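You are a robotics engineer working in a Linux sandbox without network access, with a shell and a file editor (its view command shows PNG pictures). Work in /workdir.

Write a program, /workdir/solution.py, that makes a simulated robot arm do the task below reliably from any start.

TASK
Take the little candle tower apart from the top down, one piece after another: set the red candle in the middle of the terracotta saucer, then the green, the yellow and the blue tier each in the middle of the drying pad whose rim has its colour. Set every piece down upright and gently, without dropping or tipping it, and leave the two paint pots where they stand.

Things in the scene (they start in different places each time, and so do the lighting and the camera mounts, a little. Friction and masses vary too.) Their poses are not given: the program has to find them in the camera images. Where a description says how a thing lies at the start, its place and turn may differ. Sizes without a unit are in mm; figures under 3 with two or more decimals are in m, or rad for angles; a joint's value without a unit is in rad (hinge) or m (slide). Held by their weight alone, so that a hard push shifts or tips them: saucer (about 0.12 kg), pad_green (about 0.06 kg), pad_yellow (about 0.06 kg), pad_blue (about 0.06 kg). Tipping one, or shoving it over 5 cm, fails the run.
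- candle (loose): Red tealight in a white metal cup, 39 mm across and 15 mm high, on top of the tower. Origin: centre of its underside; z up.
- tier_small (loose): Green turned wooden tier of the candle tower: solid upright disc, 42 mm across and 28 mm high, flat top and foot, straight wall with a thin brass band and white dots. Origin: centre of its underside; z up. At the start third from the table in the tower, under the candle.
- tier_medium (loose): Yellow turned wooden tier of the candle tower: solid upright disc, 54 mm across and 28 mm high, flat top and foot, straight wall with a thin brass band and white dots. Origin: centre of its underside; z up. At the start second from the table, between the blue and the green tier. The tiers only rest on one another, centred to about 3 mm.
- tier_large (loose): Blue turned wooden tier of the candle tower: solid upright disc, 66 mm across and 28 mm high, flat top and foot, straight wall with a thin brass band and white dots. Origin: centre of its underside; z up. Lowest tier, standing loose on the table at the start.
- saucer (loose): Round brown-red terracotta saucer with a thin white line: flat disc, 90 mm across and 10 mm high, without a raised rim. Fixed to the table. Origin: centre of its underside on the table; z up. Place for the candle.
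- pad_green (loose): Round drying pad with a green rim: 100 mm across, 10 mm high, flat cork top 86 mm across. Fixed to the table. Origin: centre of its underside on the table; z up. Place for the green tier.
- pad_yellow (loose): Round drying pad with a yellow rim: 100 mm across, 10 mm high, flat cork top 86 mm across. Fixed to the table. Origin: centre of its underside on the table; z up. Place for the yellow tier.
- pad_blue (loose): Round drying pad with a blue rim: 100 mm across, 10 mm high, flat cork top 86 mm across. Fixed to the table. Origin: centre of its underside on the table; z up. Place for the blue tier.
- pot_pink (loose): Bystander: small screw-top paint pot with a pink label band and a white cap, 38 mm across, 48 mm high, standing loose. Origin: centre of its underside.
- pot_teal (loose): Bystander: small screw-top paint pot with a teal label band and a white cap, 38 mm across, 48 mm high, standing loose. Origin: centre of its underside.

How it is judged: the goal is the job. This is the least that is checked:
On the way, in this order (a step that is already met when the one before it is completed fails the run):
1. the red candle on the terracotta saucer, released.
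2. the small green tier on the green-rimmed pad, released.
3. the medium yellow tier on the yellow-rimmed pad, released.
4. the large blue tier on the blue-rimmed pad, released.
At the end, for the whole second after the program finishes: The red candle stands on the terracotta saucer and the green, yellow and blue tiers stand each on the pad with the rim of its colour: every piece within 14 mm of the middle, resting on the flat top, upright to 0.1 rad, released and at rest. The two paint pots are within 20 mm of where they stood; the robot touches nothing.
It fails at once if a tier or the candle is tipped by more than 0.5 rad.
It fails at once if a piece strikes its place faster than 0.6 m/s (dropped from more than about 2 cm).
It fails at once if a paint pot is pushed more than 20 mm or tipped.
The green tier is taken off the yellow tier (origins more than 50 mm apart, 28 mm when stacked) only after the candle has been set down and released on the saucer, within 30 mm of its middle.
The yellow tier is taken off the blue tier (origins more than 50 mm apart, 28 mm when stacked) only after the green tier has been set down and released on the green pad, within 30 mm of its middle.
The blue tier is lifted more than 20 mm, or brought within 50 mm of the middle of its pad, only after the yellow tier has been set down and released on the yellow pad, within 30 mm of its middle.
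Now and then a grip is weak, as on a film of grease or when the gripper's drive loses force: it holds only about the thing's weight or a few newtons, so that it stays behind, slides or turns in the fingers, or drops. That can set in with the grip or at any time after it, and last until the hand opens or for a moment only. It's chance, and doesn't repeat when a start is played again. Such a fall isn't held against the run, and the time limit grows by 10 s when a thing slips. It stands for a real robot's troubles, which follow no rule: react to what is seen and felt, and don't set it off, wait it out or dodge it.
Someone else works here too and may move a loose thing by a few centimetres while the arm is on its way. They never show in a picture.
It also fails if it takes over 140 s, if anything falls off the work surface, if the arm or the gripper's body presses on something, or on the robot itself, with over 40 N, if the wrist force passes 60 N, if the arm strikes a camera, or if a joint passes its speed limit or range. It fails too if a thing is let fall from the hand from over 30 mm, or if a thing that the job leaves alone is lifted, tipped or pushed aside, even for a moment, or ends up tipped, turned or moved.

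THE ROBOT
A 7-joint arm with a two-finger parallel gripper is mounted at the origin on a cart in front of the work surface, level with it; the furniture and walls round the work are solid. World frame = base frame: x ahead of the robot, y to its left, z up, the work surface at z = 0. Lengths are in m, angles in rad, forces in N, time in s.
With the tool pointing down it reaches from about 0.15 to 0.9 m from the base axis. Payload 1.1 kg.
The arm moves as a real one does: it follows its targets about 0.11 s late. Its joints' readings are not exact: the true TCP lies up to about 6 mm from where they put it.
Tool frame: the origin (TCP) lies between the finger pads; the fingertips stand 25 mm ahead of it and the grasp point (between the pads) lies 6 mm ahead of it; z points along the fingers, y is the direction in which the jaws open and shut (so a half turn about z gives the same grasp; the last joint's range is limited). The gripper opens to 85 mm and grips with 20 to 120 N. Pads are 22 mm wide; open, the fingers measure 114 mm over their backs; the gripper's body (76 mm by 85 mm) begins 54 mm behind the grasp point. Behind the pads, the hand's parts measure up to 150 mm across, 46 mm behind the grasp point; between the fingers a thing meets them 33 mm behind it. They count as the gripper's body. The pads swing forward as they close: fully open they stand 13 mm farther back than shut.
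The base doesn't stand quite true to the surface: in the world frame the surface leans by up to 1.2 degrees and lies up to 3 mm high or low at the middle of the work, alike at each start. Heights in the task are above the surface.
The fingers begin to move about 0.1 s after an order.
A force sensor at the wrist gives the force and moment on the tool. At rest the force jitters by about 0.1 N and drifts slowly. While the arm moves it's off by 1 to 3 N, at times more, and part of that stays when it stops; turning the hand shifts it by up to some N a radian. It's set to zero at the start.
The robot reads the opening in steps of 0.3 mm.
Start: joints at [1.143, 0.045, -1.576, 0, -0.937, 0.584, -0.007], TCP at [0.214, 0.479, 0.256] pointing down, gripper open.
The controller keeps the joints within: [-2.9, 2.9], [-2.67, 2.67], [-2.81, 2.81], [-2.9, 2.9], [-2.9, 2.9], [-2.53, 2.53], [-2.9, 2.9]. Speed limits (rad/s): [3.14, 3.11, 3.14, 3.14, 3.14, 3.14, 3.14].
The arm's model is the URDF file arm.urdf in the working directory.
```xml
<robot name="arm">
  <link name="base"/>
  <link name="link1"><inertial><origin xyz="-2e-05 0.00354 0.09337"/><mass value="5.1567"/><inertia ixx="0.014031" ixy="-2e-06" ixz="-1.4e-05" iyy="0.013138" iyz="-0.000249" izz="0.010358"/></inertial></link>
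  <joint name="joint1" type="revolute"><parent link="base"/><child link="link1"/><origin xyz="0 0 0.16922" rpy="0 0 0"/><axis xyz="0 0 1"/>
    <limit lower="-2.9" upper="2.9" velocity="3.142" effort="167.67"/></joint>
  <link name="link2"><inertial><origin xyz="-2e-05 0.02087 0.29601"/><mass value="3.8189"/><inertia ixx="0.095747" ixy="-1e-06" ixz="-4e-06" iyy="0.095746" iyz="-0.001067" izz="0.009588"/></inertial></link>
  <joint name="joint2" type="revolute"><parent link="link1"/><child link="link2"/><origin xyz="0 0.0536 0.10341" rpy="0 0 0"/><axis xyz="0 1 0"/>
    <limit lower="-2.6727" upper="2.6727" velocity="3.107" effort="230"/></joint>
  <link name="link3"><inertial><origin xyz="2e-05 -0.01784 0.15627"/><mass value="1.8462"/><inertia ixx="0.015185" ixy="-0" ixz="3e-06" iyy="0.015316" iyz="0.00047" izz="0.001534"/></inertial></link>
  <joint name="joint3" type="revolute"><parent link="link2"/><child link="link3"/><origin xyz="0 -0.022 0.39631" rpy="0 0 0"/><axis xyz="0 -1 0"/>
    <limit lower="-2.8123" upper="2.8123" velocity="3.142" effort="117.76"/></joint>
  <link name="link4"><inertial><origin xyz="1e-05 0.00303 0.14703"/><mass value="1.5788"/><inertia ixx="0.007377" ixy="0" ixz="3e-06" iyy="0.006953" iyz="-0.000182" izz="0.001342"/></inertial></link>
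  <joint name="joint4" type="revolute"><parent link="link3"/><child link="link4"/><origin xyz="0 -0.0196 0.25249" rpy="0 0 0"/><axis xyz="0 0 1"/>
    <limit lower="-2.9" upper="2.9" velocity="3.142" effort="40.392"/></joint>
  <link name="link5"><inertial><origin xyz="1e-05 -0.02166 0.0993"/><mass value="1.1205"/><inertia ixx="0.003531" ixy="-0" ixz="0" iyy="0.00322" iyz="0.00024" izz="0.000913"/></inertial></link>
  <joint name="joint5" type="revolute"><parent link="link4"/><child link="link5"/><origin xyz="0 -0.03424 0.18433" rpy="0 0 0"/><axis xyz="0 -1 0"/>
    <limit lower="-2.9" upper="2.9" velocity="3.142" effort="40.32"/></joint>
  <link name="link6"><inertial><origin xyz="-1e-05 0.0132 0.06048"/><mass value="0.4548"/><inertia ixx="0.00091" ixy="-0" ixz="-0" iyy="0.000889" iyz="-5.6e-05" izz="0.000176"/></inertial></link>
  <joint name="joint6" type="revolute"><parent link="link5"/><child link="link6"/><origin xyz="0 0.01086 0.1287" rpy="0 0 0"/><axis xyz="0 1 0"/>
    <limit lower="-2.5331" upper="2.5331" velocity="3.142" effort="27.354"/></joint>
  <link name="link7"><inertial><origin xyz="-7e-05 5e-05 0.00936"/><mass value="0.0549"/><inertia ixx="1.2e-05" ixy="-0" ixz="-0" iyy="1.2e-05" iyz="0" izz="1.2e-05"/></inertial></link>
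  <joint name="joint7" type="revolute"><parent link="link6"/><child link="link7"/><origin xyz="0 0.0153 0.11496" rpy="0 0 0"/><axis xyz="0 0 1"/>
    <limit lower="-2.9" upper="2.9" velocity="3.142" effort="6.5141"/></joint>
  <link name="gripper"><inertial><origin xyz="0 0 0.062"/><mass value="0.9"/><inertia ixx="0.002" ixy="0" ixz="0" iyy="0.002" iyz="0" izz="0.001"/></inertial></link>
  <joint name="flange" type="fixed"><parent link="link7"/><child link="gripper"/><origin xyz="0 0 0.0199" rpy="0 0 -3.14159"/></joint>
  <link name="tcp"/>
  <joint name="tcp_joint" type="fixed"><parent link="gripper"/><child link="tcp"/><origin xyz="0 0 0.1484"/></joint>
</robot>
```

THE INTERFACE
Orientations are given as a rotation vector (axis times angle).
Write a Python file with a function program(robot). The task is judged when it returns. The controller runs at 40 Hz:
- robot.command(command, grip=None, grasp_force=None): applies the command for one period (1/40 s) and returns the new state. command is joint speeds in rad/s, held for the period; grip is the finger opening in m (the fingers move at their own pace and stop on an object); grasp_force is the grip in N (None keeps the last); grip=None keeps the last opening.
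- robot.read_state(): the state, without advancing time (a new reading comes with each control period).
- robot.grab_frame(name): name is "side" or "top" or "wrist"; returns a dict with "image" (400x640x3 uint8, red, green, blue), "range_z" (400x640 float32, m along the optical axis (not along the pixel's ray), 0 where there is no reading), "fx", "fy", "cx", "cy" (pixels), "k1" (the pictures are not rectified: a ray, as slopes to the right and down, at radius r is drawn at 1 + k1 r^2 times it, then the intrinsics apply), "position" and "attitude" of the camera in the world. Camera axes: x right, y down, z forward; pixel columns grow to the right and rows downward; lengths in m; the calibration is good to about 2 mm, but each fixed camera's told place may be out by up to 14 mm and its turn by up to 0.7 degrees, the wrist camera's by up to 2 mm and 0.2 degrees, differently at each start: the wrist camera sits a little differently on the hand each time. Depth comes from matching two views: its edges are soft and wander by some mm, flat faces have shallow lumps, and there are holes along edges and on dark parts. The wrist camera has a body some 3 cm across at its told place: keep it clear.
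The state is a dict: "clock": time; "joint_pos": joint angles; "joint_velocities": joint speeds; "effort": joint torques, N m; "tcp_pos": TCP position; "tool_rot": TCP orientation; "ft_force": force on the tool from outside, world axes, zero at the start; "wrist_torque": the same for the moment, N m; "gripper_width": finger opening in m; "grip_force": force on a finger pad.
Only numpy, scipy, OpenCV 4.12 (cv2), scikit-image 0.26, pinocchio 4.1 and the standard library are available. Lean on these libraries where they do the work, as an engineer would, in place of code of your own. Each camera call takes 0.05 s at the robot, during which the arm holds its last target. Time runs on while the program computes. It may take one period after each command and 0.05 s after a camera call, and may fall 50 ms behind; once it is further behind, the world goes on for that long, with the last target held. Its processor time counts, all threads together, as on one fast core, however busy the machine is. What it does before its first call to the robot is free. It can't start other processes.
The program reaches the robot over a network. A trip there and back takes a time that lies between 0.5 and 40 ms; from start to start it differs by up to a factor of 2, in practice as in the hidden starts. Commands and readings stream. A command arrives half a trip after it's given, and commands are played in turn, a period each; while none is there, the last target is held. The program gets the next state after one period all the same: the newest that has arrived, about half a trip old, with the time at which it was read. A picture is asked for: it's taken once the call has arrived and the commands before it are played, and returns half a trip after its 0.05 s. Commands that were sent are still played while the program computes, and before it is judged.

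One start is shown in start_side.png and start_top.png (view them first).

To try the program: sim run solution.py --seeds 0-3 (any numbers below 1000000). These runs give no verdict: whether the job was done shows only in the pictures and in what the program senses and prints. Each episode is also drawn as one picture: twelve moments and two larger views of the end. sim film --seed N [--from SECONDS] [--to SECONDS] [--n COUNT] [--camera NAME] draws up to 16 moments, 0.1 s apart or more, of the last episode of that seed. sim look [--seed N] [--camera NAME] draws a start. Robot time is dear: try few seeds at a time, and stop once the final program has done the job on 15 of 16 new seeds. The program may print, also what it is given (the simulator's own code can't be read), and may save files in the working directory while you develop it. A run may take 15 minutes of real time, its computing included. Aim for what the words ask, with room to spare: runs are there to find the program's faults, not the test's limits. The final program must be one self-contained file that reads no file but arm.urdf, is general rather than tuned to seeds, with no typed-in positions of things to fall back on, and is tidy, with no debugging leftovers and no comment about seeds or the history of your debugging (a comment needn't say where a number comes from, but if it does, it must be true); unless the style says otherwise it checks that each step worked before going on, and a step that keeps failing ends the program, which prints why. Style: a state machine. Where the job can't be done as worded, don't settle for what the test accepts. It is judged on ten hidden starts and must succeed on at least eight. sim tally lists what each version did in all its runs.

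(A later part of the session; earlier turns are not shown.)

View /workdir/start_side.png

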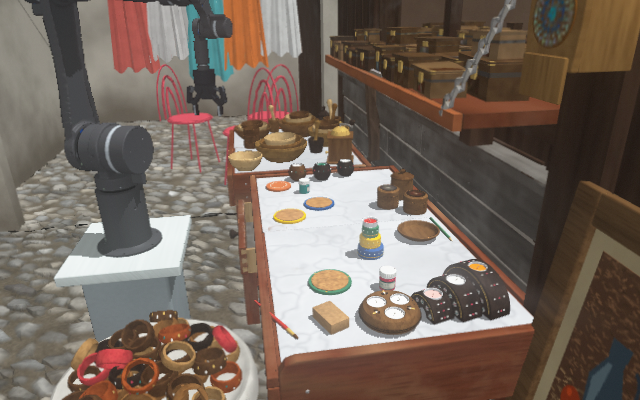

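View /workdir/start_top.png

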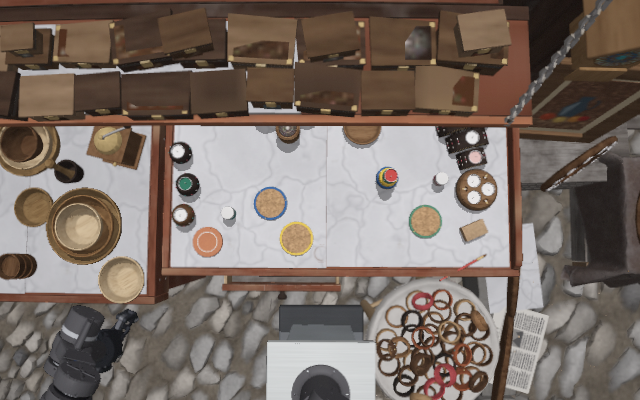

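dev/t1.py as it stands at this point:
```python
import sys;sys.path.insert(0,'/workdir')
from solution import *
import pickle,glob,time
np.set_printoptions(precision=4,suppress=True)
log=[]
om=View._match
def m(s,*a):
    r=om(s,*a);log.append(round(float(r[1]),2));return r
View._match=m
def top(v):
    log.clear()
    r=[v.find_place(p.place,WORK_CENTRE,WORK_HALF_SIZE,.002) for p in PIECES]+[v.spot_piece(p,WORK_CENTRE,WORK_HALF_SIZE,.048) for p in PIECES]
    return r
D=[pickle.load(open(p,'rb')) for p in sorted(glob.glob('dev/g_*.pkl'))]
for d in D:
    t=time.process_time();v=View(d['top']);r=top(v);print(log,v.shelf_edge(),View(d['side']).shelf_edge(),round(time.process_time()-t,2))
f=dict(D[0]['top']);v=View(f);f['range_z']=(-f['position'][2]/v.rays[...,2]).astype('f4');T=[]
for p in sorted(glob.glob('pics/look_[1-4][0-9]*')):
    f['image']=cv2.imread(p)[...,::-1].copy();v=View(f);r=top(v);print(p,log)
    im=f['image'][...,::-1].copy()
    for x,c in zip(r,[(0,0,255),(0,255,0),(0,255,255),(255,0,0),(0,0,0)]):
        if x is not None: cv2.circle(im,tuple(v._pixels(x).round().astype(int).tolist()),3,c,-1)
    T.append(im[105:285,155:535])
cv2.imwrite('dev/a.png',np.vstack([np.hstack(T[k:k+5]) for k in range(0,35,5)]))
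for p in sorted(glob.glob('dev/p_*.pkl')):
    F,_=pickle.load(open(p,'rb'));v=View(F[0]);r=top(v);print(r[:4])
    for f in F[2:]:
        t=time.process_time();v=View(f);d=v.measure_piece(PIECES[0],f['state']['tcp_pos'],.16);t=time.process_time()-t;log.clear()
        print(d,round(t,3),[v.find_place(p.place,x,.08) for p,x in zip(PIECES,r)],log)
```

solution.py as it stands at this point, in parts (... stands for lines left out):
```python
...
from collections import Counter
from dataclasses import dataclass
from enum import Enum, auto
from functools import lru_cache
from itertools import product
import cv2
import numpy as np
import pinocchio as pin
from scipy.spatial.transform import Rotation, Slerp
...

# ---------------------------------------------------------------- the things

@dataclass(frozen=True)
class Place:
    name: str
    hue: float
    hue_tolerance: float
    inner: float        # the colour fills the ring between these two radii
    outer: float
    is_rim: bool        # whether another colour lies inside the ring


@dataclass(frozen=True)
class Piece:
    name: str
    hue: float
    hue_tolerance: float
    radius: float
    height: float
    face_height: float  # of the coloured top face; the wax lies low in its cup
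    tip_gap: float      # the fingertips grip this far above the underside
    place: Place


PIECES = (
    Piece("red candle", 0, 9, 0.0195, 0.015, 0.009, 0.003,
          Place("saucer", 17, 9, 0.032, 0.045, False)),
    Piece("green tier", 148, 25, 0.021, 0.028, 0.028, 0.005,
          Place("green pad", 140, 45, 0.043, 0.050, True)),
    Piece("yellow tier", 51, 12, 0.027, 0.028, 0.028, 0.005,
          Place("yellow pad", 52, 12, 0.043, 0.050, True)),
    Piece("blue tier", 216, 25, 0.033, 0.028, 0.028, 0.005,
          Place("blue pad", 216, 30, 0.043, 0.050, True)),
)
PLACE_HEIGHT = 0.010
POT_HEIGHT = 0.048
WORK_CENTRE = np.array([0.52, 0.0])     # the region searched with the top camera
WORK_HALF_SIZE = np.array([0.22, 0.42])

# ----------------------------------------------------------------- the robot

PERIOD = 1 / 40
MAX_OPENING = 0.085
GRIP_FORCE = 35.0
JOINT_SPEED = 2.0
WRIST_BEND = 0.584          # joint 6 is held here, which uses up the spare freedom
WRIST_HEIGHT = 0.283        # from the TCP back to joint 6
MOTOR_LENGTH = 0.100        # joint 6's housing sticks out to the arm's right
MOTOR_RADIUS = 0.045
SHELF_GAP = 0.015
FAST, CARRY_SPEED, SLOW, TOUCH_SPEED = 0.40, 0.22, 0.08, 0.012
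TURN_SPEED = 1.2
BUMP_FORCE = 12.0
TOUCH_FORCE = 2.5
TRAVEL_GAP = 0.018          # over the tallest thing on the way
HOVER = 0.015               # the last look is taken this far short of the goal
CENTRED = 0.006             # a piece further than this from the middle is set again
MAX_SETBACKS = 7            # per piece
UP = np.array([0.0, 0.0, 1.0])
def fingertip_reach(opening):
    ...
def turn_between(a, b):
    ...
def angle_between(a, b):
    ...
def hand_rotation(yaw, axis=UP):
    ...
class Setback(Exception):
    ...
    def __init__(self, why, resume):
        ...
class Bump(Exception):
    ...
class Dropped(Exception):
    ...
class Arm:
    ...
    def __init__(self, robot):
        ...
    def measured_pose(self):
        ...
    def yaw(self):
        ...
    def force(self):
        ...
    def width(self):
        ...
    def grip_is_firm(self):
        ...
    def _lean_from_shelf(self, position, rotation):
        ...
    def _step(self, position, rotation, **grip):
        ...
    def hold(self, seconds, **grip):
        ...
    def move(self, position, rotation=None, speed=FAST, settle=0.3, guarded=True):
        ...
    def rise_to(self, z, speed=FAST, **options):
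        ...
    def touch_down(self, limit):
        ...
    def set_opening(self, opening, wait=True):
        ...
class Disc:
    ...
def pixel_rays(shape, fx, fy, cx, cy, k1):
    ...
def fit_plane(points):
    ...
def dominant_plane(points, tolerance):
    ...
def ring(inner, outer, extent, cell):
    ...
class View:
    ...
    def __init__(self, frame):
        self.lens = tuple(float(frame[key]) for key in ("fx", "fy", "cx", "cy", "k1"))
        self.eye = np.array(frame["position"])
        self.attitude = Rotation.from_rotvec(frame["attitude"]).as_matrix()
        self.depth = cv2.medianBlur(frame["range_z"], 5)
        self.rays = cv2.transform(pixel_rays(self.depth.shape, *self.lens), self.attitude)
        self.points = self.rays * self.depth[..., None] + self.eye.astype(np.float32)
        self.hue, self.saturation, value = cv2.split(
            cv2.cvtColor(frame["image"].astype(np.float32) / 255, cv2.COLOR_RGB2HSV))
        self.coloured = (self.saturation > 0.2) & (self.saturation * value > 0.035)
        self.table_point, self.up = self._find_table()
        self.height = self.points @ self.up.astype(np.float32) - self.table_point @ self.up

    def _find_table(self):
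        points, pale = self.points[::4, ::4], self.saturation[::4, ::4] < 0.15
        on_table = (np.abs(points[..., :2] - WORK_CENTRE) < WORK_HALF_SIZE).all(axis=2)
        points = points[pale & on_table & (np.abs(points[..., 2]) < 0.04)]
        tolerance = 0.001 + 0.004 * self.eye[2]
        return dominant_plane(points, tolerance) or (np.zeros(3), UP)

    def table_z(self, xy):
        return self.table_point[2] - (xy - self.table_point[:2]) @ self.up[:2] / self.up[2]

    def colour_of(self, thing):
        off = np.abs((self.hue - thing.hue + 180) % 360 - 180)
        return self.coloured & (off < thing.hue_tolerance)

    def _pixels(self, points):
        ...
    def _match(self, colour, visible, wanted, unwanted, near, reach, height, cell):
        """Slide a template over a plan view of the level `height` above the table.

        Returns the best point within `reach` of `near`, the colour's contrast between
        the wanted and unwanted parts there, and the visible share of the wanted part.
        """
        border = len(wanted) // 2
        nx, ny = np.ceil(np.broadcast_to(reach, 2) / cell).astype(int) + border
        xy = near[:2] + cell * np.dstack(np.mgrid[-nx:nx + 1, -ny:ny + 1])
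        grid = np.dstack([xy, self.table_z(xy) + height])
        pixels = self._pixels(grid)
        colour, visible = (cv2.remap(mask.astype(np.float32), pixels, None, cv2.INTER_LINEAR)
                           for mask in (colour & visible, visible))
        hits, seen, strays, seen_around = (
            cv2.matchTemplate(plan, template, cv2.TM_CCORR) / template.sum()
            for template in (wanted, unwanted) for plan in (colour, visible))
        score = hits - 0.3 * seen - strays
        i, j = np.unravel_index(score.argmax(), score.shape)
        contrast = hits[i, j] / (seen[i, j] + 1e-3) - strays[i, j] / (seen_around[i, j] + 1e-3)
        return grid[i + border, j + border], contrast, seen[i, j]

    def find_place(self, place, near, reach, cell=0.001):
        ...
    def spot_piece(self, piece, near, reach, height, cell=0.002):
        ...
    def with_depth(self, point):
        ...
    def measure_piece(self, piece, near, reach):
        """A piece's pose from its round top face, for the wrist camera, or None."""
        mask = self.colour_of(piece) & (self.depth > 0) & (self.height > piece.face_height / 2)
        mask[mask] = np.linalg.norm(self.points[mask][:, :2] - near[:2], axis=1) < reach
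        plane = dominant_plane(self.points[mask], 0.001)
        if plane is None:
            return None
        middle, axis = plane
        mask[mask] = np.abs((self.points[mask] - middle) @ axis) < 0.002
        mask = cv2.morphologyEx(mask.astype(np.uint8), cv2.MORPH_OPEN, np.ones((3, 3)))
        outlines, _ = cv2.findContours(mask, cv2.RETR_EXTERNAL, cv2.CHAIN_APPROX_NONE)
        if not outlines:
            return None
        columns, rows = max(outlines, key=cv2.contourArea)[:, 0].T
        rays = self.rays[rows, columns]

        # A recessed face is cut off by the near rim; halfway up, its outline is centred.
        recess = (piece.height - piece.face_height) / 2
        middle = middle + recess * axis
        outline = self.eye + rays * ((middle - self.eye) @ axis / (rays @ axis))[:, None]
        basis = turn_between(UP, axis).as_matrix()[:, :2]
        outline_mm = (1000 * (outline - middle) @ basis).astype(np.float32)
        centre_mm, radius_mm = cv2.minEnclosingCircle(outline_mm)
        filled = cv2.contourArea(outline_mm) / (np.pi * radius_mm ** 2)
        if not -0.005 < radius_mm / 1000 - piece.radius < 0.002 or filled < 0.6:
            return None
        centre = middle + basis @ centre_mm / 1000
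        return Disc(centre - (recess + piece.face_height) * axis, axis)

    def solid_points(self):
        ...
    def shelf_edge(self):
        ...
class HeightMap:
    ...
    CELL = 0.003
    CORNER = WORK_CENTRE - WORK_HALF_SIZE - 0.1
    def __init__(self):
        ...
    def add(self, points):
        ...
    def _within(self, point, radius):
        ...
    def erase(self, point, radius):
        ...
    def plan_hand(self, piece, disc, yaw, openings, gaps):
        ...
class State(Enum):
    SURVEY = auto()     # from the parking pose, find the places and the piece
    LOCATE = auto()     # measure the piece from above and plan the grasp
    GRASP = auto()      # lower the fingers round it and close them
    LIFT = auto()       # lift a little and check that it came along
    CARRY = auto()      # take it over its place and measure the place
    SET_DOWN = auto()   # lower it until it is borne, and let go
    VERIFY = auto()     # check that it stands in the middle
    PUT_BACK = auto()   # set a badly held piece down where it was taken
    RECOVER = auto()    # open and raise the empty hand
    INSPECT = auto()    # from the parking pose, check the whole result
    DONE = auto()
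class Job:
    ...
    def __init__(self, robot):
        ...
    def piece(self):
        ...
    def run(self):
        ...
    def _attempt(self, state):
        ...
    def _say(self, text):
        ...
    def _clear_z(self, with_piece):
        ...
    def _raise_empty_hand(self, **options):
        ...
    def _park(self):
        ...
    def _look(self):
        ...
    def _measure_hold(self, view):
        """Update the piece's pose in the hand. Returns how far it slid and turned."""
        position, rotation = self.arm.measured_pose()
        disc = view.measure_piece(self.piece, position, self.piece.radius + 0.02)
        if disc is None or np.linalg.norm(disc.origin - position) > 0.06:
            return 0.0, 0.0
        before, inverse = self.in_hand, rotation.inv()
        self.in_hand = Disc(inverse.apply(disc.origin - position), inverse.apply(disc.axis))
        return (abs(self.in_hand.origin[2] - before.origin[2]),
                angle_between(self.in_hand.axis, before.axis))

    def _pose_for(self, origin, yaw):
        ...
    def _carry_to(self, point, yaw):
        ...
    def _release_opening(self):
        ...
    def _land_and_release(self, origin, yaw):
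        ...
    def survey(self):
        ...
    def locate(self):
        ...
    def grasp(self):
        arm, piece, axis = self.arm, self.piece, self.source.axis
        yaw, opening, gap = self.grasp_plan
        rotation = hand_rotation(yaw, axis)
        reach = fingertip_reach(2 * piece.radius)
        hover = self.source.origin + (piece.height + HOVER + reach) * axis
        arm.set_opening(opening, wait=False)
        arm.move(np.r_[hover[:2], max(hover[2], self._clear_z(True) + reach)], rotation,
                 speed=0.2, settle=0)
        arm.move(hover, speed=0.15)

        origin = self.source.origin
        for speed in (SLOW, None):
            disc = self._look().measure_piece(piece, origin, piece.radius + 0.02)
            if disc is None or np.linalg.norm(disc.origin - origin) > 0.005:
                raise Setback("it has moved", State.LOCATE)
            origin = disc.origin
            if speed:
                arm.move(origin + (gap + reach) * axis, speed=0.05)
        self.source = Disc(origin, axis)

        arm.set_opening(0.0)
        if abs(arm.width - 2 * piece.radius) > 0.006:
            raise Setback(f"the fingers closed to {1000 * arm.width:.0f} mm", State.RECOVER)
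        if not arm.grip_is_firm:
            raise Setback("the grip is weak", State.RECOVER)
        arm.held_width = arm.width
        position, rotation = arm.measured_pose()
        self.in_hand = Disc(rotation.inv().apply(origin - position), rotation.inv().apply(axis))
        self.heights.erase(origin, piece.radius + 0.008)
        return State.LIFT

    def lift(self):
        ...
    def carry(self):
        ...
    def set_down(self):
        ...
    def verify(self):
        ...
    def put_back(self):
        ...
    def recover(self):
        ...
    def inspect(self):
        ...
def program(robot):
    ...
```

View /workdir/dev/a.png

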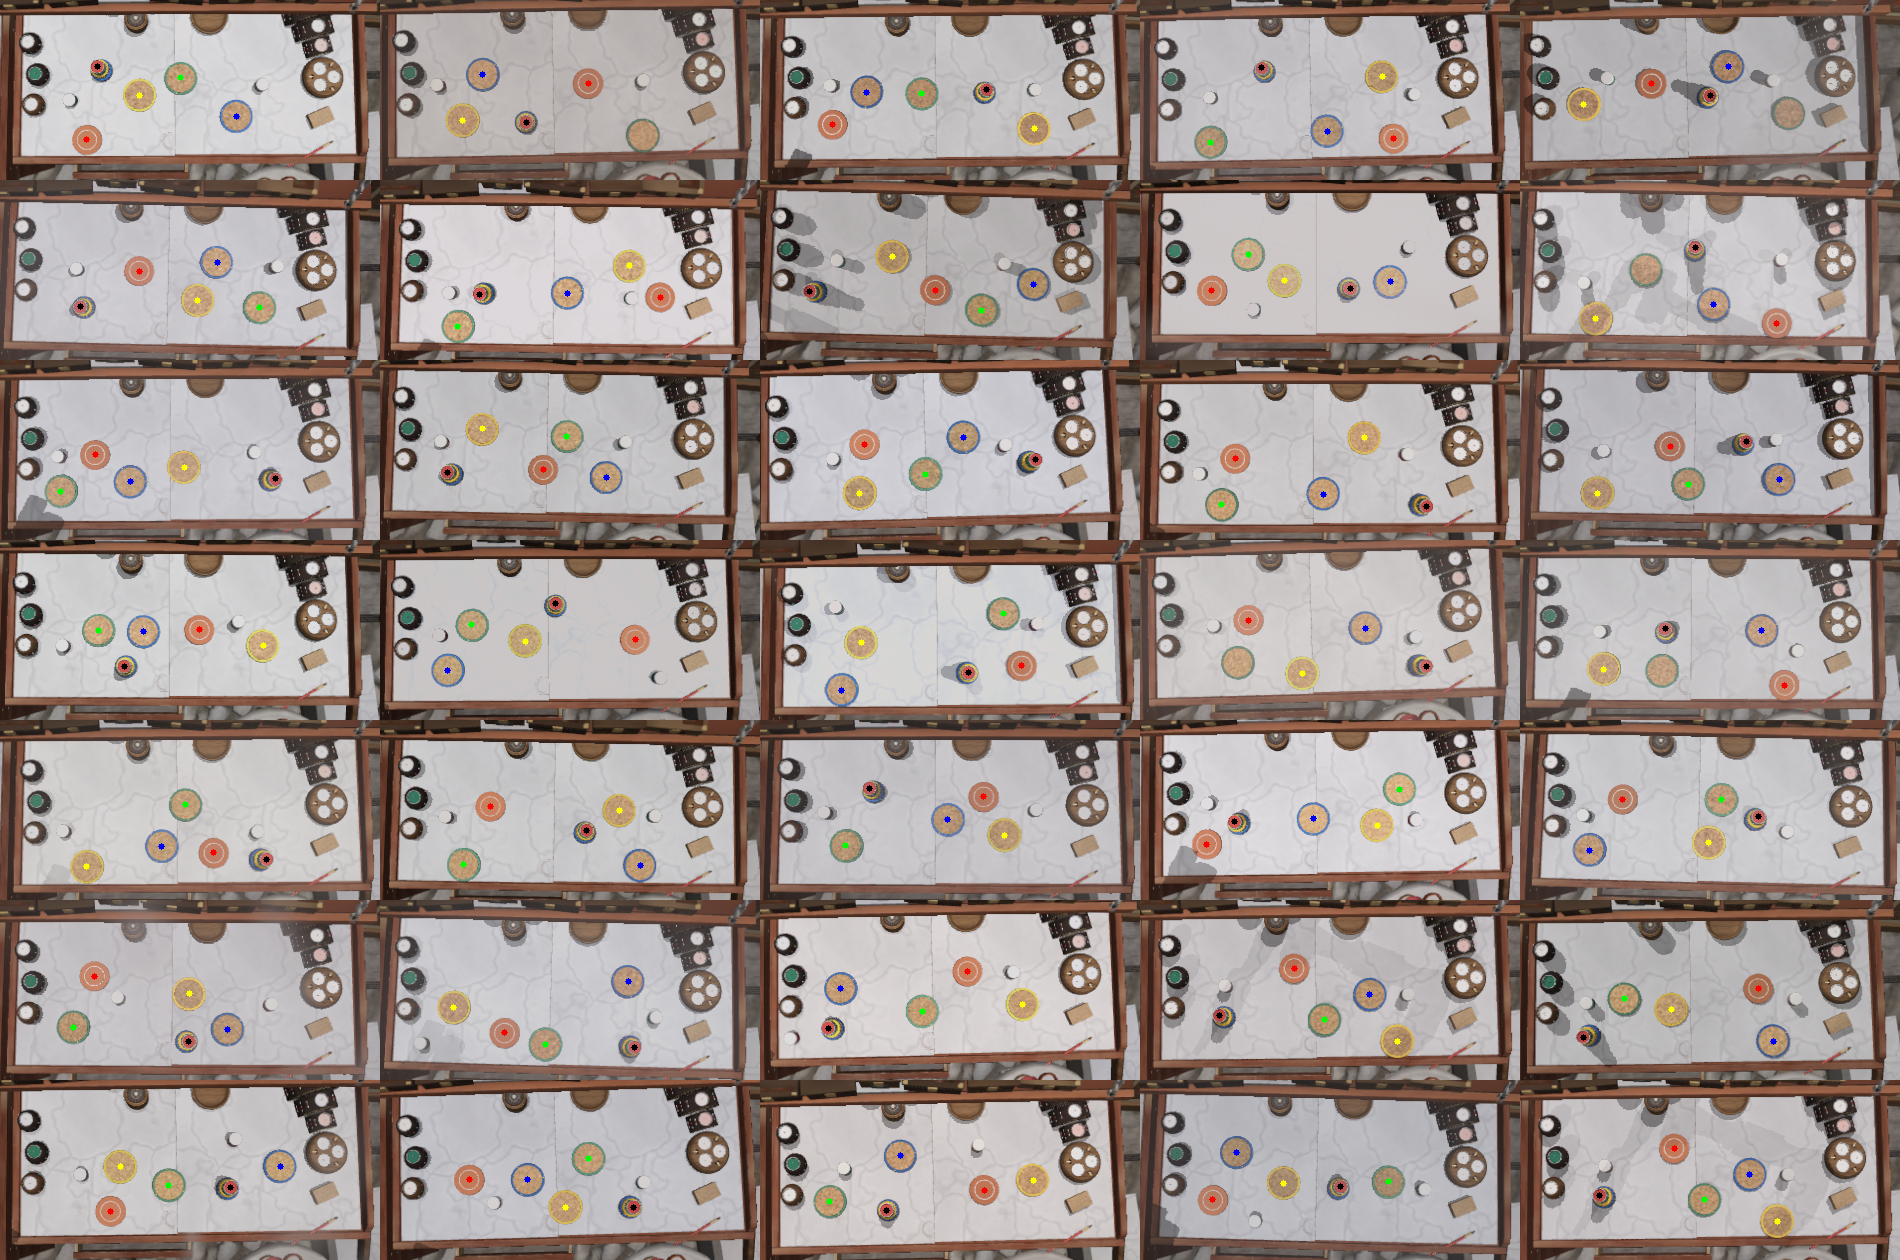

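```bash
cd /workdir; python - <<'E'
import re
s=open('solution.py').read()
s=s.replace('''    hue_tolerance: float
    inner''','''    hue_tolerance: float
    min_saturation: float
    inner''').replace('''    hue_tolerance: float
    radius''','''    hue_tolerance: float
    min_saturation: float
    radius''')
s=s.replace('0, 9, 0.0195','0, 9, 0.25, 0.0195').replace('17, 9, 0.032','17, 9, 0.2, 0.032').replace('148, 25, 0.021','148, 25, 0.15, 0.021').replace('140, 45, 0.043','130, 55, 0.07, 0.043').replace('51, 12, 0.027','51, 12, 0.25, 0.027').replace('52, 12, 0.043','52, 12, 0.2, 0.043').replace('216, 25, 0.033','216, 25, 0.2, 0.033').replace('216, 30, 0.043','216, 30, 0.12, 0.043')
a=s.index('        self.hue, self.saturation, value');b=s.index('    def table_z')
s=s[:a]+'''        image = frame["image"].astype(np.float32) / 255
        self.table_point, self.up, tint = self._find_table(image)
        self.height = self.points @ self.up.astype(np.float32) - self.table_point @ self.up
        self.hue, self.saturation, self.value = cv2.split(
            cv2.cvtColor(image / tint, cv2.COLOR_RGB2HSV))

    def _find_table(self, image):
        """A point on the white table, its normal, and the tint of the light on it."""
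        points, colours = self.points[::4, ::4], image[::4, ::4]
        table = ((np.ptp(colours, axis=2) < 0.15 * colours.max(axis=2))
                 & (np.abs(points[..., :2] - WORK_CENTRE) < WORK_HALF_SIZE).all(axis=2)
                 & (np.abs(points[..., 2]) < 0.04))
        plane = dominant_plane(points[table], tolerance=0.001 + 0.004 * self.eye[2])
        if plane is None:
            return np.zeros(3), UP, 1.0
        white = np.median(colours[table], axis=0)
        return *plane, white / white.mean()

'''+s[b:]
s=s.replace('''        return self.coloured & (off < thing.hue_tolerance)''','''        return ((off < thing.hue_tolerance) & (self.saturation > thing.min_saturation)
                & (self.saturation * self.value > 0.025))''')
open('solution.py','w').write(s)
E
python dev/t1.py | cut -c1-200 | head -42
cat > dev/t2.py <<'E'
import sys;sys.path.insert(0,'/workdir')
from solution import *
import pickle,glob
for p in sorted(glob.glob('dev/g_*.pkl')):
    v=View(pickle.load(open(p,'rb'))['top']);x=v.spot_piece(PIECES[1],WORK_CENTRE,WORK_HALF_SIZE,.048);c,r=v._pixels(x).astype(int);print(v.with_depth(x),np.median(v.hue[r-3:r+4,c-3:c+4]),v.height[r,c])
for p in sorted(glob.glob('dev/p_*.pkl')):
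    F,_=pickle.load(open(p,'rb'));v=View(F[9])
    for P in PIECES:
        for t in(P,P.place):
            m=v.colour_of(t)&((v.height>.02) if t is P else (abs(v.height-.01)<.003))
            if m.sum()>100:print(t.name,m.sum(),np.percentile((v.hue[m]+60)%360-60,[5,50,95]).round(),np.percentile(v.saturation[m],[5,50]).round(2),np.percentile(v.value[m],[5,50]).round(2))
E
python dev/t2.py
```

```text
[0.72, 0.8, 0.84, 0.77, 0.96, 0.79, 0.28, 0.18] 0.7028103 0.7047818 0.4
[0.9, 0.76, 0.86, 0.81, 0.98, 0.82, 0.4, 0.2] 0.7098963 0.6998824 0.28
[0.91, 0.77, 0.81, 0.77, 0.98, 0.83, 0.34, -0.0] 0.7121878 0.701979 0.27
[0.89, 0.78, 0.83, 0.81, 0.98, 0.81, 0.3, 0.18] 0.6938086 0.7080094 0.27
[0.92, 0.79, 0.8, 0.77, 0.98, 0.86, 0.37, 0.2] 0.7050472 0.6925461 0.27
[0.9, 0.81, 0.84, 0.8, 0.97, 0.88, 0.3, 0.23] 0.69407624 0.6956966 0.27
pics/look_10.png [0.85, 0.78, 0.83, 0.78, 0.98, 0.83, 0.32, 0.26]
pics/look_11.png [0.9, 0.64, 0.79, 0.7, 0.98, 0.83, 0.26, 0.12]
pics/look_12.png [0.91, 0.77, 0.86, 0.76, 0.97, 0.78, 0.3, 0.16]
pics/look_13.png [0.89, 0.76, 0.83, 0.81, 0.97, 0.79, 0.28, 0.17]
pics/look_14.png [0.91, 0.72, 0.81, 0.78, 0.97, 0.83, 0.29, 0.18]
pics/look_15.png [0.91, 0.79, 0.84, 0.78, 0.95, 0.78, 0.31, 0.15]
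pics/look_16.png [0.91, 0.79, 0.83, 0.79, 0.97, 0.83, 0.36, 0.19]
pics/look_17.png [0.92, 0.83, 0.86, 0.79, 0.97, 0.87, 0.34, 0.23]
pics/look_18.png [0.93, 0.78, 0.84, 0.75, 0.98, 0.87, 0.25, 0.14]
pics/look_19.png [0.69, 0.75, 0.81, 0.77, 0.97, 0.78, 0.32, 0.15]
pics/look_20.png [0.91, 0.78, 0.82, 0.76, 0.98, 0.82, 0.33, 0.16]
pics/look_21.png [0.9, 0.79, 0.78, 0.77, 0.98, 0.82, 0.33, 0.22]
pics/look_22.png [0.9, 0.76, 0.85, 0.78, 0.99, 0.85, 0.43, 0.21]
pics/look_23.png [0.91, 0.71, 0.8, 0.74, 0.98, 0.82, 0.38, 0.2]
pics/look_24.png [0.91, 0.79, 0.84, 0.77, 0.97, 0.79, 0.32, 0.2]
pics/look_25.png [0.91, 0.79, 0.83, 0.78, 0.98, 0.85, 0.28, 0.19]
pics/look_26.png [0.92, 0.78, 0.84, 0.77, 0.98, 0.88, 0.28, 0.19]
pics/look_27.png [0.91, 0.74, 0.84, 0.81, 0.99, 0.81, 0.28, 0.2]
pics/look_28.png [0.92, 0.71, 0.85, 0.72, 0.98, 0.81, 0.23, 0.17]
pics/look_29.png [0.75, 0.72, 0.81, 0.7, 0.97, 0.8, 0.28, 0.14]
pics/look_30.png [0.92, 0.75, 0.85, 0.78, 0.98, 0.81, 0.34, 0.24]
pics/look_31.png [0.91, 0.79, 0.82, 0.78, 0.97, 0.85, 0.26, 0.19]
pics/look_32.png [0.92, 0.75, 0.82, 0.75, 0.99, 0.81, 0.27, 0.22]
pics/look_33.png [0.9, 0.78, 0.84, 0.8, 0.98, 0.86, 0.3, 0.21]
pics/look_34.png [0.9, 0.75, 0.82, 0.75, 0.98, 0.81, 0.32, 0.18]
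pics/look_35.png [0.91, 0.76, 0.83, 0.74, 0.97, 0.81, 0.26, 0.17]
pics/look_36.png [0.9, 0.77, 0.82, 0.71, 0.98, 0.86, 0.24, 0.15]
pics/look_37.png [0.9, 0.78, 0.86, 0.78, 0.98, 0.82, 0.38, 0.16]
pics/look_38.png [0.92, 0.77, 0.82, 0.75, 0.98, 0.82, 0.35, 0.17]
pics/look_39.png [0.92, 0.77, 0.86, 0.72, 0.97, 0.85, 0.38, 0.24]
pics/look_40.png [0.9, 0.73, 0.85, 0.72, 0.98, 0.85, 0.32, 0.17]
pics/look_41.png [0.92, 0.72, 0.8, 0.71, 0.99, 0.85, 0.27, 0.19]
pics/look_42.png [0.9, 0.76, 0.83, 0.78, 0.98, 0.82, 0.29, 0.17]
pics/look_43.png [0.9, 0.78, 0.83, 0.8, 0.97, 0.81, 0.26, 0.18]
pics/look_44.png [0.92, 0.77, 0.82, 0.75, 0.98, 0.82, 0.35, 0.17]
[array([ 0.59  ,  0.124 , -0.0037]), array([ 0.476 ,  0.034 , -0.0015]), array([ 0.536 ,  0.252 , -0.0034]), array([ 0.56  , -0.216 , -0.0017])]
[0.60846806 0.38260832 0.06357265] 158.25688 0.053971246617831294
[0.61831939 0.39464909 0.06607664] 157.8942 0.05772234375955326
[0.62060094 0.39620274 0.06553948] 157.83546 0.05457304041992934
[0.60021979 0.41188297 0.05068004] 157.50943 0.05565990735982062
[0.61354423 0.39558467 0.03529835] 157.91383 0.05713413341994378
[0.60375965 0.3983106  0.03924584] 158.625 0.05342739484828883
red candle 5549 [-1.  2.  4.] [0.4  0.78] [0.23 0.34]
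saucer 342 [12. 17. 25.] [0.28 0.59] [0.17 0.38]
green tier 3320 [136. 143. 148.] [0.27 0.41] [0.14 0.19]
green pad 914 [ 95. 147. 149.] [0.32 0.52] [0.26 0.4 ]
yellow tier 2227 [40. 42. 46.] [0.42 0.79] [0.21 0.41]
yellow pad 112 [41. 45. 61.] [0.34 0.45] [0.23 0.45]
blue tier 1318 [216. 218. 222.] [0.35 0.67] [0.21 0.42]
blue pad 799 [216. 218. 231.] [0.28 0.69] [0.26 0.53]
red candle 5337 [-4.  2.  3.] [0.52 0.8 ] [0.31 0.37]
green tier 3298 [147. 151. 156.] [0.35 0.51] [0.14 0.21]
green pad 188 [ 85. 148. 152.] [0.22 0.41] [0.29 0.42]
yellow tier 2426 [41. 44. 46.] [0.54 0.9 ] [0.25 0.39]
blue tier 1530 [206. 217. 224.] [0.34 0.77] [0.05 0.26]
```

```bash
cd /workdir; python - <<'E'
s=open('solution.py').read()
s=s.replace('51, 12, 0.25','48, 11, 0.25').replace('52, 12, 0.2,','50, 12, 0.2,')
s=s.replace('''WORK_HALF_SIZE = np.array([0.22, 0.42])
''','''WORK_HALF_SIZE = np.array([0.22, 0.42])
WORK_RADIUS = 0.70                      # from the base; beyond it stand the stall's wares
''')
s=s.replace('''        score = hits - 0.3 * seen - strays
''','''        centres = grid[border:-border, border:-border]
        score = hits - 0.3 * seen - strays
        score[np.linalg.norm(centres[..., :2], axis=2) > WORK_RADIUS] = -np.inf
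''').replace("return grid[i + border, j + border], contrast","return centres[i, j], contrast")
s=s.replace('''        mask[mask] = np.linalg.norm(self.points[mask][:, :2] - near[:2], axis=1) < reach
        plane =''','''        count, labels, stats, _ = cv2.connectedComponentsWithStats(mask.astype(np.uint8))
        best = None
        for label in range(1, count):
            if stats[label, cv2.CC_STAT_AREA] < 400:
                continue
            disc = self._fit_face(piece, labels == label)
            if disc is not None and np.linalg.norm(disc.origin[:2]) < WORK_RADIUS:
                distance = np.linalg.norm((disc.origin - near)[:2])
                if distance < reach:
                    best, reach = disc, distance
        return best

    def _fit_face(self, piece, mask):
        """The piece's pose if the masked pixels hold a flat round face of its size."""
        plane =''')
s=s.replace("position, self.piece.radius + 0.02)","position, 0.03)").replace("origin, piece.radius + 0.02)","origin, 0.03)")
open('solution.py','w').write(s)
E
cat > dev/hook.py <<'E'

import pickle,os,time
_oa=Job._attempt
def _att(self,state):
    print('   [%5.1f] %s w=%.1f gf=%.0f F=%s p=%s'%(self.arm.state['clock'],state.name,self.arm.width*1e3,self.arm.state['grip_force'],self.arm.force.round(1),self.arm.position.round(3)), self.grasp_plan if state.name=='GRASP' else '', (self.in_hand.origin*1e3).round(1) if state.name in('LIFT','CARRY','SET_DOWN','VERIFY') else '')
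    return _oa(self,state)
Job._attempt=_att
class Rec:
    def __init__(s,r): s.r=r;s.F=[];s.L=[]
    def read_state(s): return s.r.read_state()
    def command(s,*a,**k):
        st=s.r.command(*a,**k);s.L.append(st);return st
    def grab_frame(s,n):
        f=s.r.grab_frame(n);s.F.append(dict(f,name=n,state=s.r.read_state()));return f
def program(robot):
    r=Rec(robot)
    try: Job(r).run()
    finally:
        n='dev/r_%d.pkl'%(time.time()*1000%1e8);print(n);pickle.dump((r.F,r.L),open(n,'wb'))
E
cat solution.py dev/hook.py > dev/dbg.py; python dev/t1.py | cut -c1-150 | sed -n '1,6p;42,46p'; sim run dev/dbg.py --seeds 0,19
```

```text
[0.72, 0.8, 0.84, 0.77, 0.96, 0.0, 0.28, 0.18] 0.7028103 0.7047818 0.41
[0.9, 0.76, 0.86, 0.81, 0.98, 0.0, 0.41, 0.2] 0.7098963 0.6998824 0.28
[0.91, 0.77, 0.85, 0.77, 0.98, -0.0, 0.34, -0.0] 0.7121878 0.701979 0.28
[0.89, 0.78, 0.85, 0.81, 0.98, -0.0, 0.3, 0.18] 0.6938086 0.7080094 0.28
[0.92, 0.79, 0.77, 0.77, 0.98, 0.0, 0.33, 0.2] 0.7050472 0.6925461 0.28
[0.9, 0.81, 0.84, 0.8, 0.97, -0.0, 0.3, 0.23] 0.69407624 0.6956966 0.28
[array([ 0.59  ,  0.124 , -0.0037]), array([ 0.476 ,  0.034 , -0.0015]), array([ 0.536 ,  0.252 , -0.0034]), array([ 0.56  , -0.216 , -0.0017])]
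Disc(origin=array([ 0.4486, -0.1971,  0.0848]), axis=array([0.0135, 0.0099, 0.9999])) 0.039 [None, array([0.489 , 0.028 , 0.0104]), None, None] [0.0, 
Disc(origin=array([ 0.4496, -0.1967,  0.0844]), axis=array([0.0099, 0.0036, 0.9999])) 0.03 [None, array([0.489 , 0.028 , 0.0101]), None, array([ 0.578
Disc(origin=array([ 0.4477, -0.1939,  0.0845]), axis=array([0.0148, 0.0074, 0.9999])) 0.027 [None, None, None, array([ 0.576, -0.216,  0.012])] [0.0, 
Disc(origin=array([ 0.4473, -0.199 ,  0.0845]), axis=array([0.0039, 0.0077, 1.    ])) 0.03 [None, None, None, array([ 0.575 , -0.219 ,  0.0118])] [0.0
seed 0: ran (78.87 s, 1.09 s of it while the program computed)
  peaks (forces smoothed over 0.04 s; joint_speed as a share of its limit): {'wrist_N': 14.92, 'joint_speed': 0.33}
  printed:
       [  0.0] SURVEY w=85.3 gf=0 F=[0. 0. 0.] p=[0.214 0.479 0.256]  
       [  0.0] LOCATE w=85.3 gf=0 F=[0. 0. 0.] p=[0.214 0.479 0.256]  
       [  3.1] GRASP w=85.0 gf=0 F=[ 1.1 -0.3  0. ] p=[ 0.489 -0.173  0.177] (np.float64(0.0), np.float64(0.065), np.float64(0.003)) 
       [  6.3] LIFT w=36.0 gf=33 F=[-1.1 -0.3 14.7] p=[ 0.519 -0.174  0.112]  [-0.3 -0.6 27.1]
       6.7 s  red candle: LIFT failed: the hand bumped into something
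       [  6.7] PUT_BACK w=35.7 gf=35 F=[ 1.7 -0.9  0.7] p=[ 0.519 -0.174  0.112]  
       [  8.7] SURVEY w=55.1 gf=0 F=[ 1.1 -1.3  0.2] p=[ 0.52  -0.172  0.11 ]  
       [ 11.9] LOCATE w=55.1 gf=0 F=[-0.1 -0.3 -0.3] p=[0.214 0.479 0.256]  
       [ 14.8] GRASP w=85.0 gf=0 F=[ 0.8 -0.7  0.1] p=[ 0.492 -0.174  0.181] (np.float64(0.0), np.float64(0.065), np.float64(0.003)) 
       [ 18.0] LIFT w=36.0 gf=33 F=[-0.9 -0.1 14.5] p=[ 0.522 -0.174  0.112]  [-0.3 -0.5 27.1]
      18.4 s  red candle: LIFT failed: the hand bumped into something
       [ 18.4] PUT_BACK w=35.7 gf=35 F=[ 1.1 -0.8  0.5] p=[ 0.522 -0.174  0.112]  
       [ 20.5] SURVEY w=55.1 gf=0 F=[ 1.  -0.9  0.1] p=[ 0.523 -0.173  0.11 ]  
       [ 23.7] LOCATE w=55.1 gf=0 F=[-0.1 -0.1 -0.2] p=[0.214 0.479 0.256]  
       [ 26.6] GRASP w=85.0 gf=0 F=[ 0.6 -0.8  0.2] p=[ 0.494 -0.177  0.181] (np.float64(0.0), np.float64(0.065), np.float64(0.003)) 
       [ 29.8] LIFT w=36.0 gf=34 F=[ 0.1 -0.2 13.4] p=[ 0.524 -0.174  0.112]  [-0.3 -0.3 27.1]
      30.3 s  red candle: LIFT failed: the hand bumped into something
       [ 30.3] PUT_BACK w=35.7 gf=35 F=[ 0.5 -0.5 -1.3] p=[ 0.524 -0.174  0.112]  
       [ 32.2] SURVEY w=55.1 gf=0 F=[ 1.1 -0.7  0.1] p=[ 0.525 -0.173  0.11 ]  
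       [ 35.4] LOCATE w=55.1 gf=0 F=[-0.   0.1  0.2] p=[0.214 0.479 0.256]  
       [ 38.3] GRASP w=85.0 gf=0 F=[ 1.1 -1.1  0.4] p=[ 0.497 -0.173  0.181] (np.float64(0.0), np.float64(0.065), np.float64(0.003)) 
       [ 41.6] LIFT w=36.0 gf=34 F=[ 0.2 -0.4 13.3] p=[ 0.526 -0.174  0.112]  [-0.4 -0.3 27.2]
      42.0 s  red candle: LIFT failed: the hand bumped into something
       [ 42.0] PUT_BACK w=35.7 gf=35 F=[ 0.4 -0.4 -1.9] p=[ 0.526 -0.174  0.112]  
       [ 44.1] SURVEY w=55.1 gf=0 F=[ 1.1 -1.1  0.2] p=[ 0.526 -0.173  0.109]  
       [ 47.3] LOCATE w=55.1 gf=0 F=[0.1 0.1 0.1] p=[0.214 0.479 0.256]  
       [ 50.2] GRASP w=85.0 gf=0 F=[ 0.8 -0.8  0.2] p=[ 0.497 -0.176  0.181] (np.float64(0.0), np.float64(0.065), np.float64(0.003)) 
       [ 53.4] LIFT w=36.0 gf=33 F=[-0.7  0.  13.8] p=[ 0.528 -0.174  0.112]  [-0.4 -0.5 27.2]
      53.9 s  red candle: LIFT failed: the hand bumped into something
       [ 53.9] PUT_BACK w=35.7 gf=35 F=[-0.1 -1.  -1.6] p=[ 0.528 -0.174  0.112]  
       [ 55.9] SURVEY w=55.1 gf=0 F=[ 0.9 -0.9  0.2] p=[ 0.528 -0.173  0.11 ]  
       [ 59.1] LOCATE w=55.1 gf=0 F=[ 0.3 -0.1  0.2] p=[0.214 0.479 0.256]  
       [ 62.0] GRASP w=85.0 gf=0 F=[ 1.2 -0.7  0.1] p=[ 0.497 -0.176  0.181] (np.float64(0.0), np.float64(0.065), np.float64(0.007)) 
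       [ 65.1] LIFT w=35.7 gf=34 F=[ 0.3 -0.4 13.4] p=[ 0.53  -0.174  0.116]  [-0.4 -0.3 31.2]
      65.6 s  red candle: LIFT failed: the hand bumped into something
       [ 65.6] PUT_BACK w=35.7 gf=35 F=[ 0.2 -0.6 -0.5] p=[ 0.53  -0.174  0.116]  
       [ 67.6] SURVEY w=55.1 gf=0 F=[ 0.8 -0.9  0.4] p=[ 0.53  -0.173  0.113]  
       [ 70.8] LOCATE w=55.1 gf=0 F=[-0.1  0.   0.3] p=[0.214 0.479 0.256]  
       [ 73.7] GRASP w=85.0 gf=0 F=[ 0.9 -0.8  0.4] p=[ 0.502 -0.176  0.181] (np.float64(0.0), np.float64(0.065), np.float64(0.003)) 
       [ 76.9] LIFT w=36.0 gf=34 F=[ 0.2 -0.2 12.7] p=[ 0.532 -0.175  0.112]  [-0.3 -0.6 27.2]
      77.4 s  red candle: LIFT failed: the hand bumped into something
    Giving up on the red candle: the hand bumped into something.
    dev/r_15148012.pkl
seed 19: stopped at 138.57 s: the program stopped with an error, or used up its computing time (138.57 s, 0.86 s of it while the program computed)
  peaks (forces smoothed over 0.04 s; joint_speed as a share of its limit): {'wrist_N': 13.62, 'joint_speed': 0.26}
  printed:
    Traceback (most recent call last):
      File "/workdir/dev/dbg.py", line 812, in program
        n='dev/r_%d.pkl'%(time.time()*1000%1e8);print(n);pickle.dump((r.F,r.L),open(n,'wb'))
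                                                         ~~~~~~~~~~~^^^^^^^^^^^^^^^^^^^^^^^^
    OSError: [Errno 27] File too large
       [  0.0] SURVEY w=85.3 gf=0 F=[0. 0. 0.] p=[0.214 0.479 0.256]  
       [  0.0] LOCATE w=85.3 gf=0 F=[0. 0. 0.] p=[0.214 0.479 0.256]  
       [  2.6] GRASP w=85.0 gf=0 F=[ 0.2 -0.1 -0.2] p=[0.61  0.141 0.177] (np.float64(0.0), np.float64(0.065), np.float64(0.003)) 
       [  5.8] LIFT w=35.7 gf=34 F=[-1.8 -0.5 11.3] p=[0.633 0.129 0.108]  [-1.2 -0.2 27. ]
       6.2 s  red candle: LIFT failed: the hand bumped into something
       [  6.2] PUT_BACK w=35.7 gf=35 F=[-0.7 -0.7 -1.4] p=[0.633 0.129 0.108]  
       [  8.3] SURVEY w=55.1 gf=0 F=[-0.1 -0.3  0.1] p=[0.635 0.129 0.106]  
       [ 11.0] LOCATE w=55.1 gf=0 F=[ 0.  -0.1 -0.3] p=[0.214 0.479 0.256]  
       [ 13.5] GRASP w=85.0 gf=0 F=[ 0.2 -0.2  0. ] p=[0.615 0.141 0.177] (np.float64(0.0), np.float64(0.065), np.float64(0.003)) 
       [ 16.7] LIFT w=35.7 gf=34 F=[-1.5  0.3 10.5] p=[0.637 0.13  0.108]  [-1.6 -0.2 27. ]
      17.2 s  red candle: LIFT failed: the hand bumped into something
       [ 17.2] PUT_BACK w=35.7 gf=35 F=[ 0.1 -0.1  0.5] p=[0.637 0.13  0.108]  
       [ 19.2] SURVEY w=55.1 gf=0 F=[ 0.3 -0.2 -0.3] p=[0.637 0.129 0.105]  
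       [ 22.0] LOCATE w=55.1 gf=0 F=[-0.1 -0.2  0.3] p=[0.214 0.479 0.256]  
       [ 24.5] GRASP w=85.0 gf=0 F=[-0.1 -0.1 -0.7] p=[0.615 0.141 0.177] (np.float64(0.0), np.float64(0.065), np.float64(0.003)) 
       [ 27.7] LIFT w=35.7 gf=34 F=[-1.5 -0.1 10. ] p=[0.639 0.131 0.108]  [-2.3 -0.2 27. ]
       [ 28.4] CARRY w=35.7 gf=35 F=[ 0.1 -0.4 -0.2] p=[0.639 0.131 0.123]  [-1.9 -0.8 27.1]
       [ 31.6] SET_DOWN w=35.7 gf=35 F=[ 0.1  0.2 -0.3] p=[ 0.435 -0.245  0.129]  [-2.2 -0.5 27.1]
       [ 35.9] VERIFY w=55.1 gf=0 F=[ 0.  -0.2 -0.3] p=[ 0.428 -0.258  0.038]  [-2.7 -0.3 27.1]
      37.1 s  red candle: on the saucer, 1.2 mm from the middle, tilted 0.01 rad
       [ 37.1] LOCATE w=55.1 gf=0 F=[-0.1  0.2 -0. ] p=[ 0.428 -0.258  0.146]  
       [ 39.2] GRASP w=85.0 gf=0 F=[ 0.2 -0.3 -0.1] p=[0.609 0.13  0.166] (np.float64(0.0), np.float64(0.068), np.float64(0.005)) 
       [ 42.6] LIFT w=40.9 gf=36 F=[-0.4 -0.4  8. ] p=[0.633 0.128 0.082]  [-1.4 -0.2 28.6]
       [ 43.4] CARRY w=40.9 gf=35 F=[-0.5 -0.  -0.3] p=[0.633 0.128 0.097]  [-0.4 -0.9 28.6]
       [ 45.8] SET_DOWN w=40.9 gf=35 F=[ 0.4 -0.  -0.3] p=[0.43  0.301 0.103]  [-0.3 -1.1 28.7]
       [ 49.6] VERIFY w=58.0 gf=0 F=[ 0.1 -0.  -0.1] p=[0.423 0.292 0.037]  [-0.  -1.  28.6]
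      50.8 s  green tier: on the green pad, 0.8 mm from the middle, tilted 0.01 rad
       [ 50.8] LOCATE w=58.0 gf=0 F=[ 0.3 -0.6 -0.6] p=[0.423 0.292 0.128]  
       [ 52.5] GRASP w=85.0 gf=0 F=[-0.  -0.2 -0.1] p=[0.603 0.128 0.15 ] (np.float64(0.0), np.float64(0.08), np.float64(0.005)) 
       [ 56.0] LIFT w=52.8 gf=39 F=[-1.  -0.5 10.4] p=[0.634 0.128 0.052]  [-1.2 -0.  26.6]
       [ 56.7] CARRY w=52.8 gf=37 F=[ 0.1 -0.7 -0.7] p=[0.634 0.128 0.067]  [-0.3 -0.8 26.7]
       [ 59.6] SET_DOWN w=52.8 gf=37 F=[-0.1 -0.4 -0.6] p=[ 0.622 -0.215  0.093]  [ 0.  -0.9 26.7]
       [ 63.4] VERIFY w=69.9 gf=0 F=[ 0.3 -0.1  0.1] p=[ 0.614 -0.228  0.036]  [-0.2 -0.9 26.7]
      64.5 s  yellow tier: on the yellow pad, 1.1 mm from the middle, tilted 0.01 rad
       [ 64.5] LOCATE w=69.9 gf=0 F=[0.3 0.  0.1] p=[ 0.614 -0.228  0.101]  
       [ 66.4] GRASP w=85.0 gf=0 F=[ 0.  -0.3  0.2] p=[0.604 0.127 0.15 ] (np.float64(0.0), np.float64(0.085), np.float64(0.005)) 
       [ 70.0] LIFT w=65.0 gf=41 F=[-1.6 -0.6 13.2] p=[0.634 0.128 0.021]  [-2.  -0.2 23.8]
      70.4 s  blue tier: LIFT failed: the hand bumped into something
       [ 70.4] PUT_BACK w=65.0 gf=40 F=[ 0.8 -0.6 -0.8] p=[0.634 0.128 0.021]  
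       [ 72.4] SURVEY w=82.1 gf=0 F=[ 0.3 -0.1 -0.1] p=[0.635 0.128 0.019]  
       [ 75.3] LOCATE w=82.1 gf=0 F=[ 0.3  0.3 -0.1] p=[0.214 0.479 0.256]  
       [ 77.8] GRASP w=85.0 gf=0 F=[ 0.1 -0.4  0.3] p=[0.612 0.141 0.15 ] (np.float64(0.0), np.float64(0.085), np.float64(0.005)) 
       [ 81.4] LIFT w=65.0 gf=41 F=[-1.7 -0.5 13.1] p=[0.636 0.129 0.021]  [-1.7 -0.2 23.8]
      81.8 s  blue tier: LIFT failed: the hand bumped into something
       [ 81.8] PUT_BACK w=65.0 gf=40 F=[ 0.2 -0.  -0.6] p=[0.636 0.129 0.021]  
       [ 83.7] SURVEY w=82.1 gf=0 F=[ 0.1 -0.3  0.2] p=[0.637 0.128 0.019]  
       [ 86.7] LOCATE w=82.1 gf=0 F=[ 0.6 -0.2  0. ] p=[0.214 0.479 0.256]  
       [ 89.1] GRASP w=85.0 gf=0 F=[ 0.2 -0.5 -0.3] p=[0.613 0.141 0.15 ] (np.float64(0.0), np.float64(0.085), np.float64(0.005)) 
       [ 92.7] LIFT w=65.0 gf=41 F=[-1.1 -0.5 12.7] p=[0.638 0.129 0.021]  [-1.8 -0.4 23.8]
      93.1 s  blue tier: LIFT failed: the hand bumped into something
       [ 93.1] PUT_BACK w=65.0 gf=40 F=[ 0.  -0.5 -0.4] p=[0.638 0.129 0.021]  
       [ 95.1] SURVEY w=82.1 gf=0 F=[ 0.2 -0.4  0.3] p=[0.638 0.129 0.019]  
       [ 98.1] LOCATE w=82.1 gf=0 F=[ 0.6  0.3 -0.1] p=[0.214 0.479 0.256]  
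       [100.5] GRASP w=85.0 gf=0 F=[ 0.1 -0.3 -0.5] p=[0.616 0.141 0.15 ] (np.float64(0.0), np.float64(0.085), np.float64(0.005)) 
       [104.1] LIFT w=65.0 gf=41 F=[-1.7 -0.7 12.9] p=[0.64  0.13  0.021]  [-2.  -0.3 23.8]
     104.5 s  blue tier: LIFT failed: the hand bumped into something
       [104.5] PUT_BACK w=65.0 gf=40 F=[ 0.1 -0.3 -0.9] p=[0.64  0.13  0.021]  
       [106.4] SURVEY w=82.1 gf=0 F=[ 0.4 -0.2  0.2] p=[0.64  0.129 0.019]  
       [109.4] LOCATE w=82.1 gf=0 F=[ 0.  -0.1 -0. ] p=[0.214 0.479 0.256]  
       [111.8] GRASP w=85.0 gf=0 F=[ 0.1 -0.4  0. ] p=[0.618 0.141 0.15 ] (np.float64(0.0), np.float64(0.085), np.float64(0.005)) 
       [115.4] LIFT w=65.0 gf=41 F=[-1.4 -0.3 12.7] p=[0.641 0.13  0.021]  [-2.2 -0.6 23.8]
     115.8 s  blue tier: LIFT failed: the hand bumped into something
       [115.8] PUT_BACK w=65.0 gf=40 F=[-0.1  0.  -0.5] p=[0.641 0.13  0.021]  
       [117.8] SURVEY w=82.1 gf=0 F=[-0.  -0.1 -0.1] p=[0.641 0.129 0.019]  
       [120.7] LOCATE w=82.1 gf=0 F=[ 0.2 -0.1 -0.2] p=[0.214 0.479 0.256]  
       [123.2] GRASP w=85.0 gf=0 F=[-0.1 -0.  -0.1] p=[0.619 0.141 0.15 ] (np.float64(0.0), np.float64(0.085), np.float64(0.005)) 
       [126.7] LIFT w=65.0 gf=41 F=[-1.5 -0.3 12.3] p=[0.642 0.13  0.021]  [-2.2 -0.7 23.7]
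     127.2 s  blue tier: LIFT failed: the hand bumped into something
       [127.2] PUT_BACK w=65.0 gf=40 F=[-1.6 -0.  -1.8] p=[0.642 0.13  0.021]  
       [129.1] SURVEY w=82.1 gf=0 F=[ 0.  -0.4 -0.5] p=[0.642 0.13  0.019]  
       [132.1] LOCATE w=82.1 gf=0 F=[-0.2 -0.4 -0.4] p=[0.214 0.479 0.256]  
       [134.5] GRASP w=85.0 gf=0 F=[-0.3 -0.3  0. ] p=[0.618 0.141 0.15 ] (np.float64(0.0), np.float64(0.085), np.float64(0.005)) 
       [138.1] LIFT w=65.0 gf=41 F=[-1.1 -0.6 11.8] p=[0.643 0.131 0.021]  [-2.4  0.  23.7]
     138.6 s  blue tier: LIFT failed: the hand bumped into something
    Giving up on the blue tier: the hand bumped into something.
    dev/r_15205152.pkl
seed 0 drawn, picture: /workdir/pics/film_10_0.png
seed 19 drawn, picture: /workdir/pics/film_10_19.png
2 run
```

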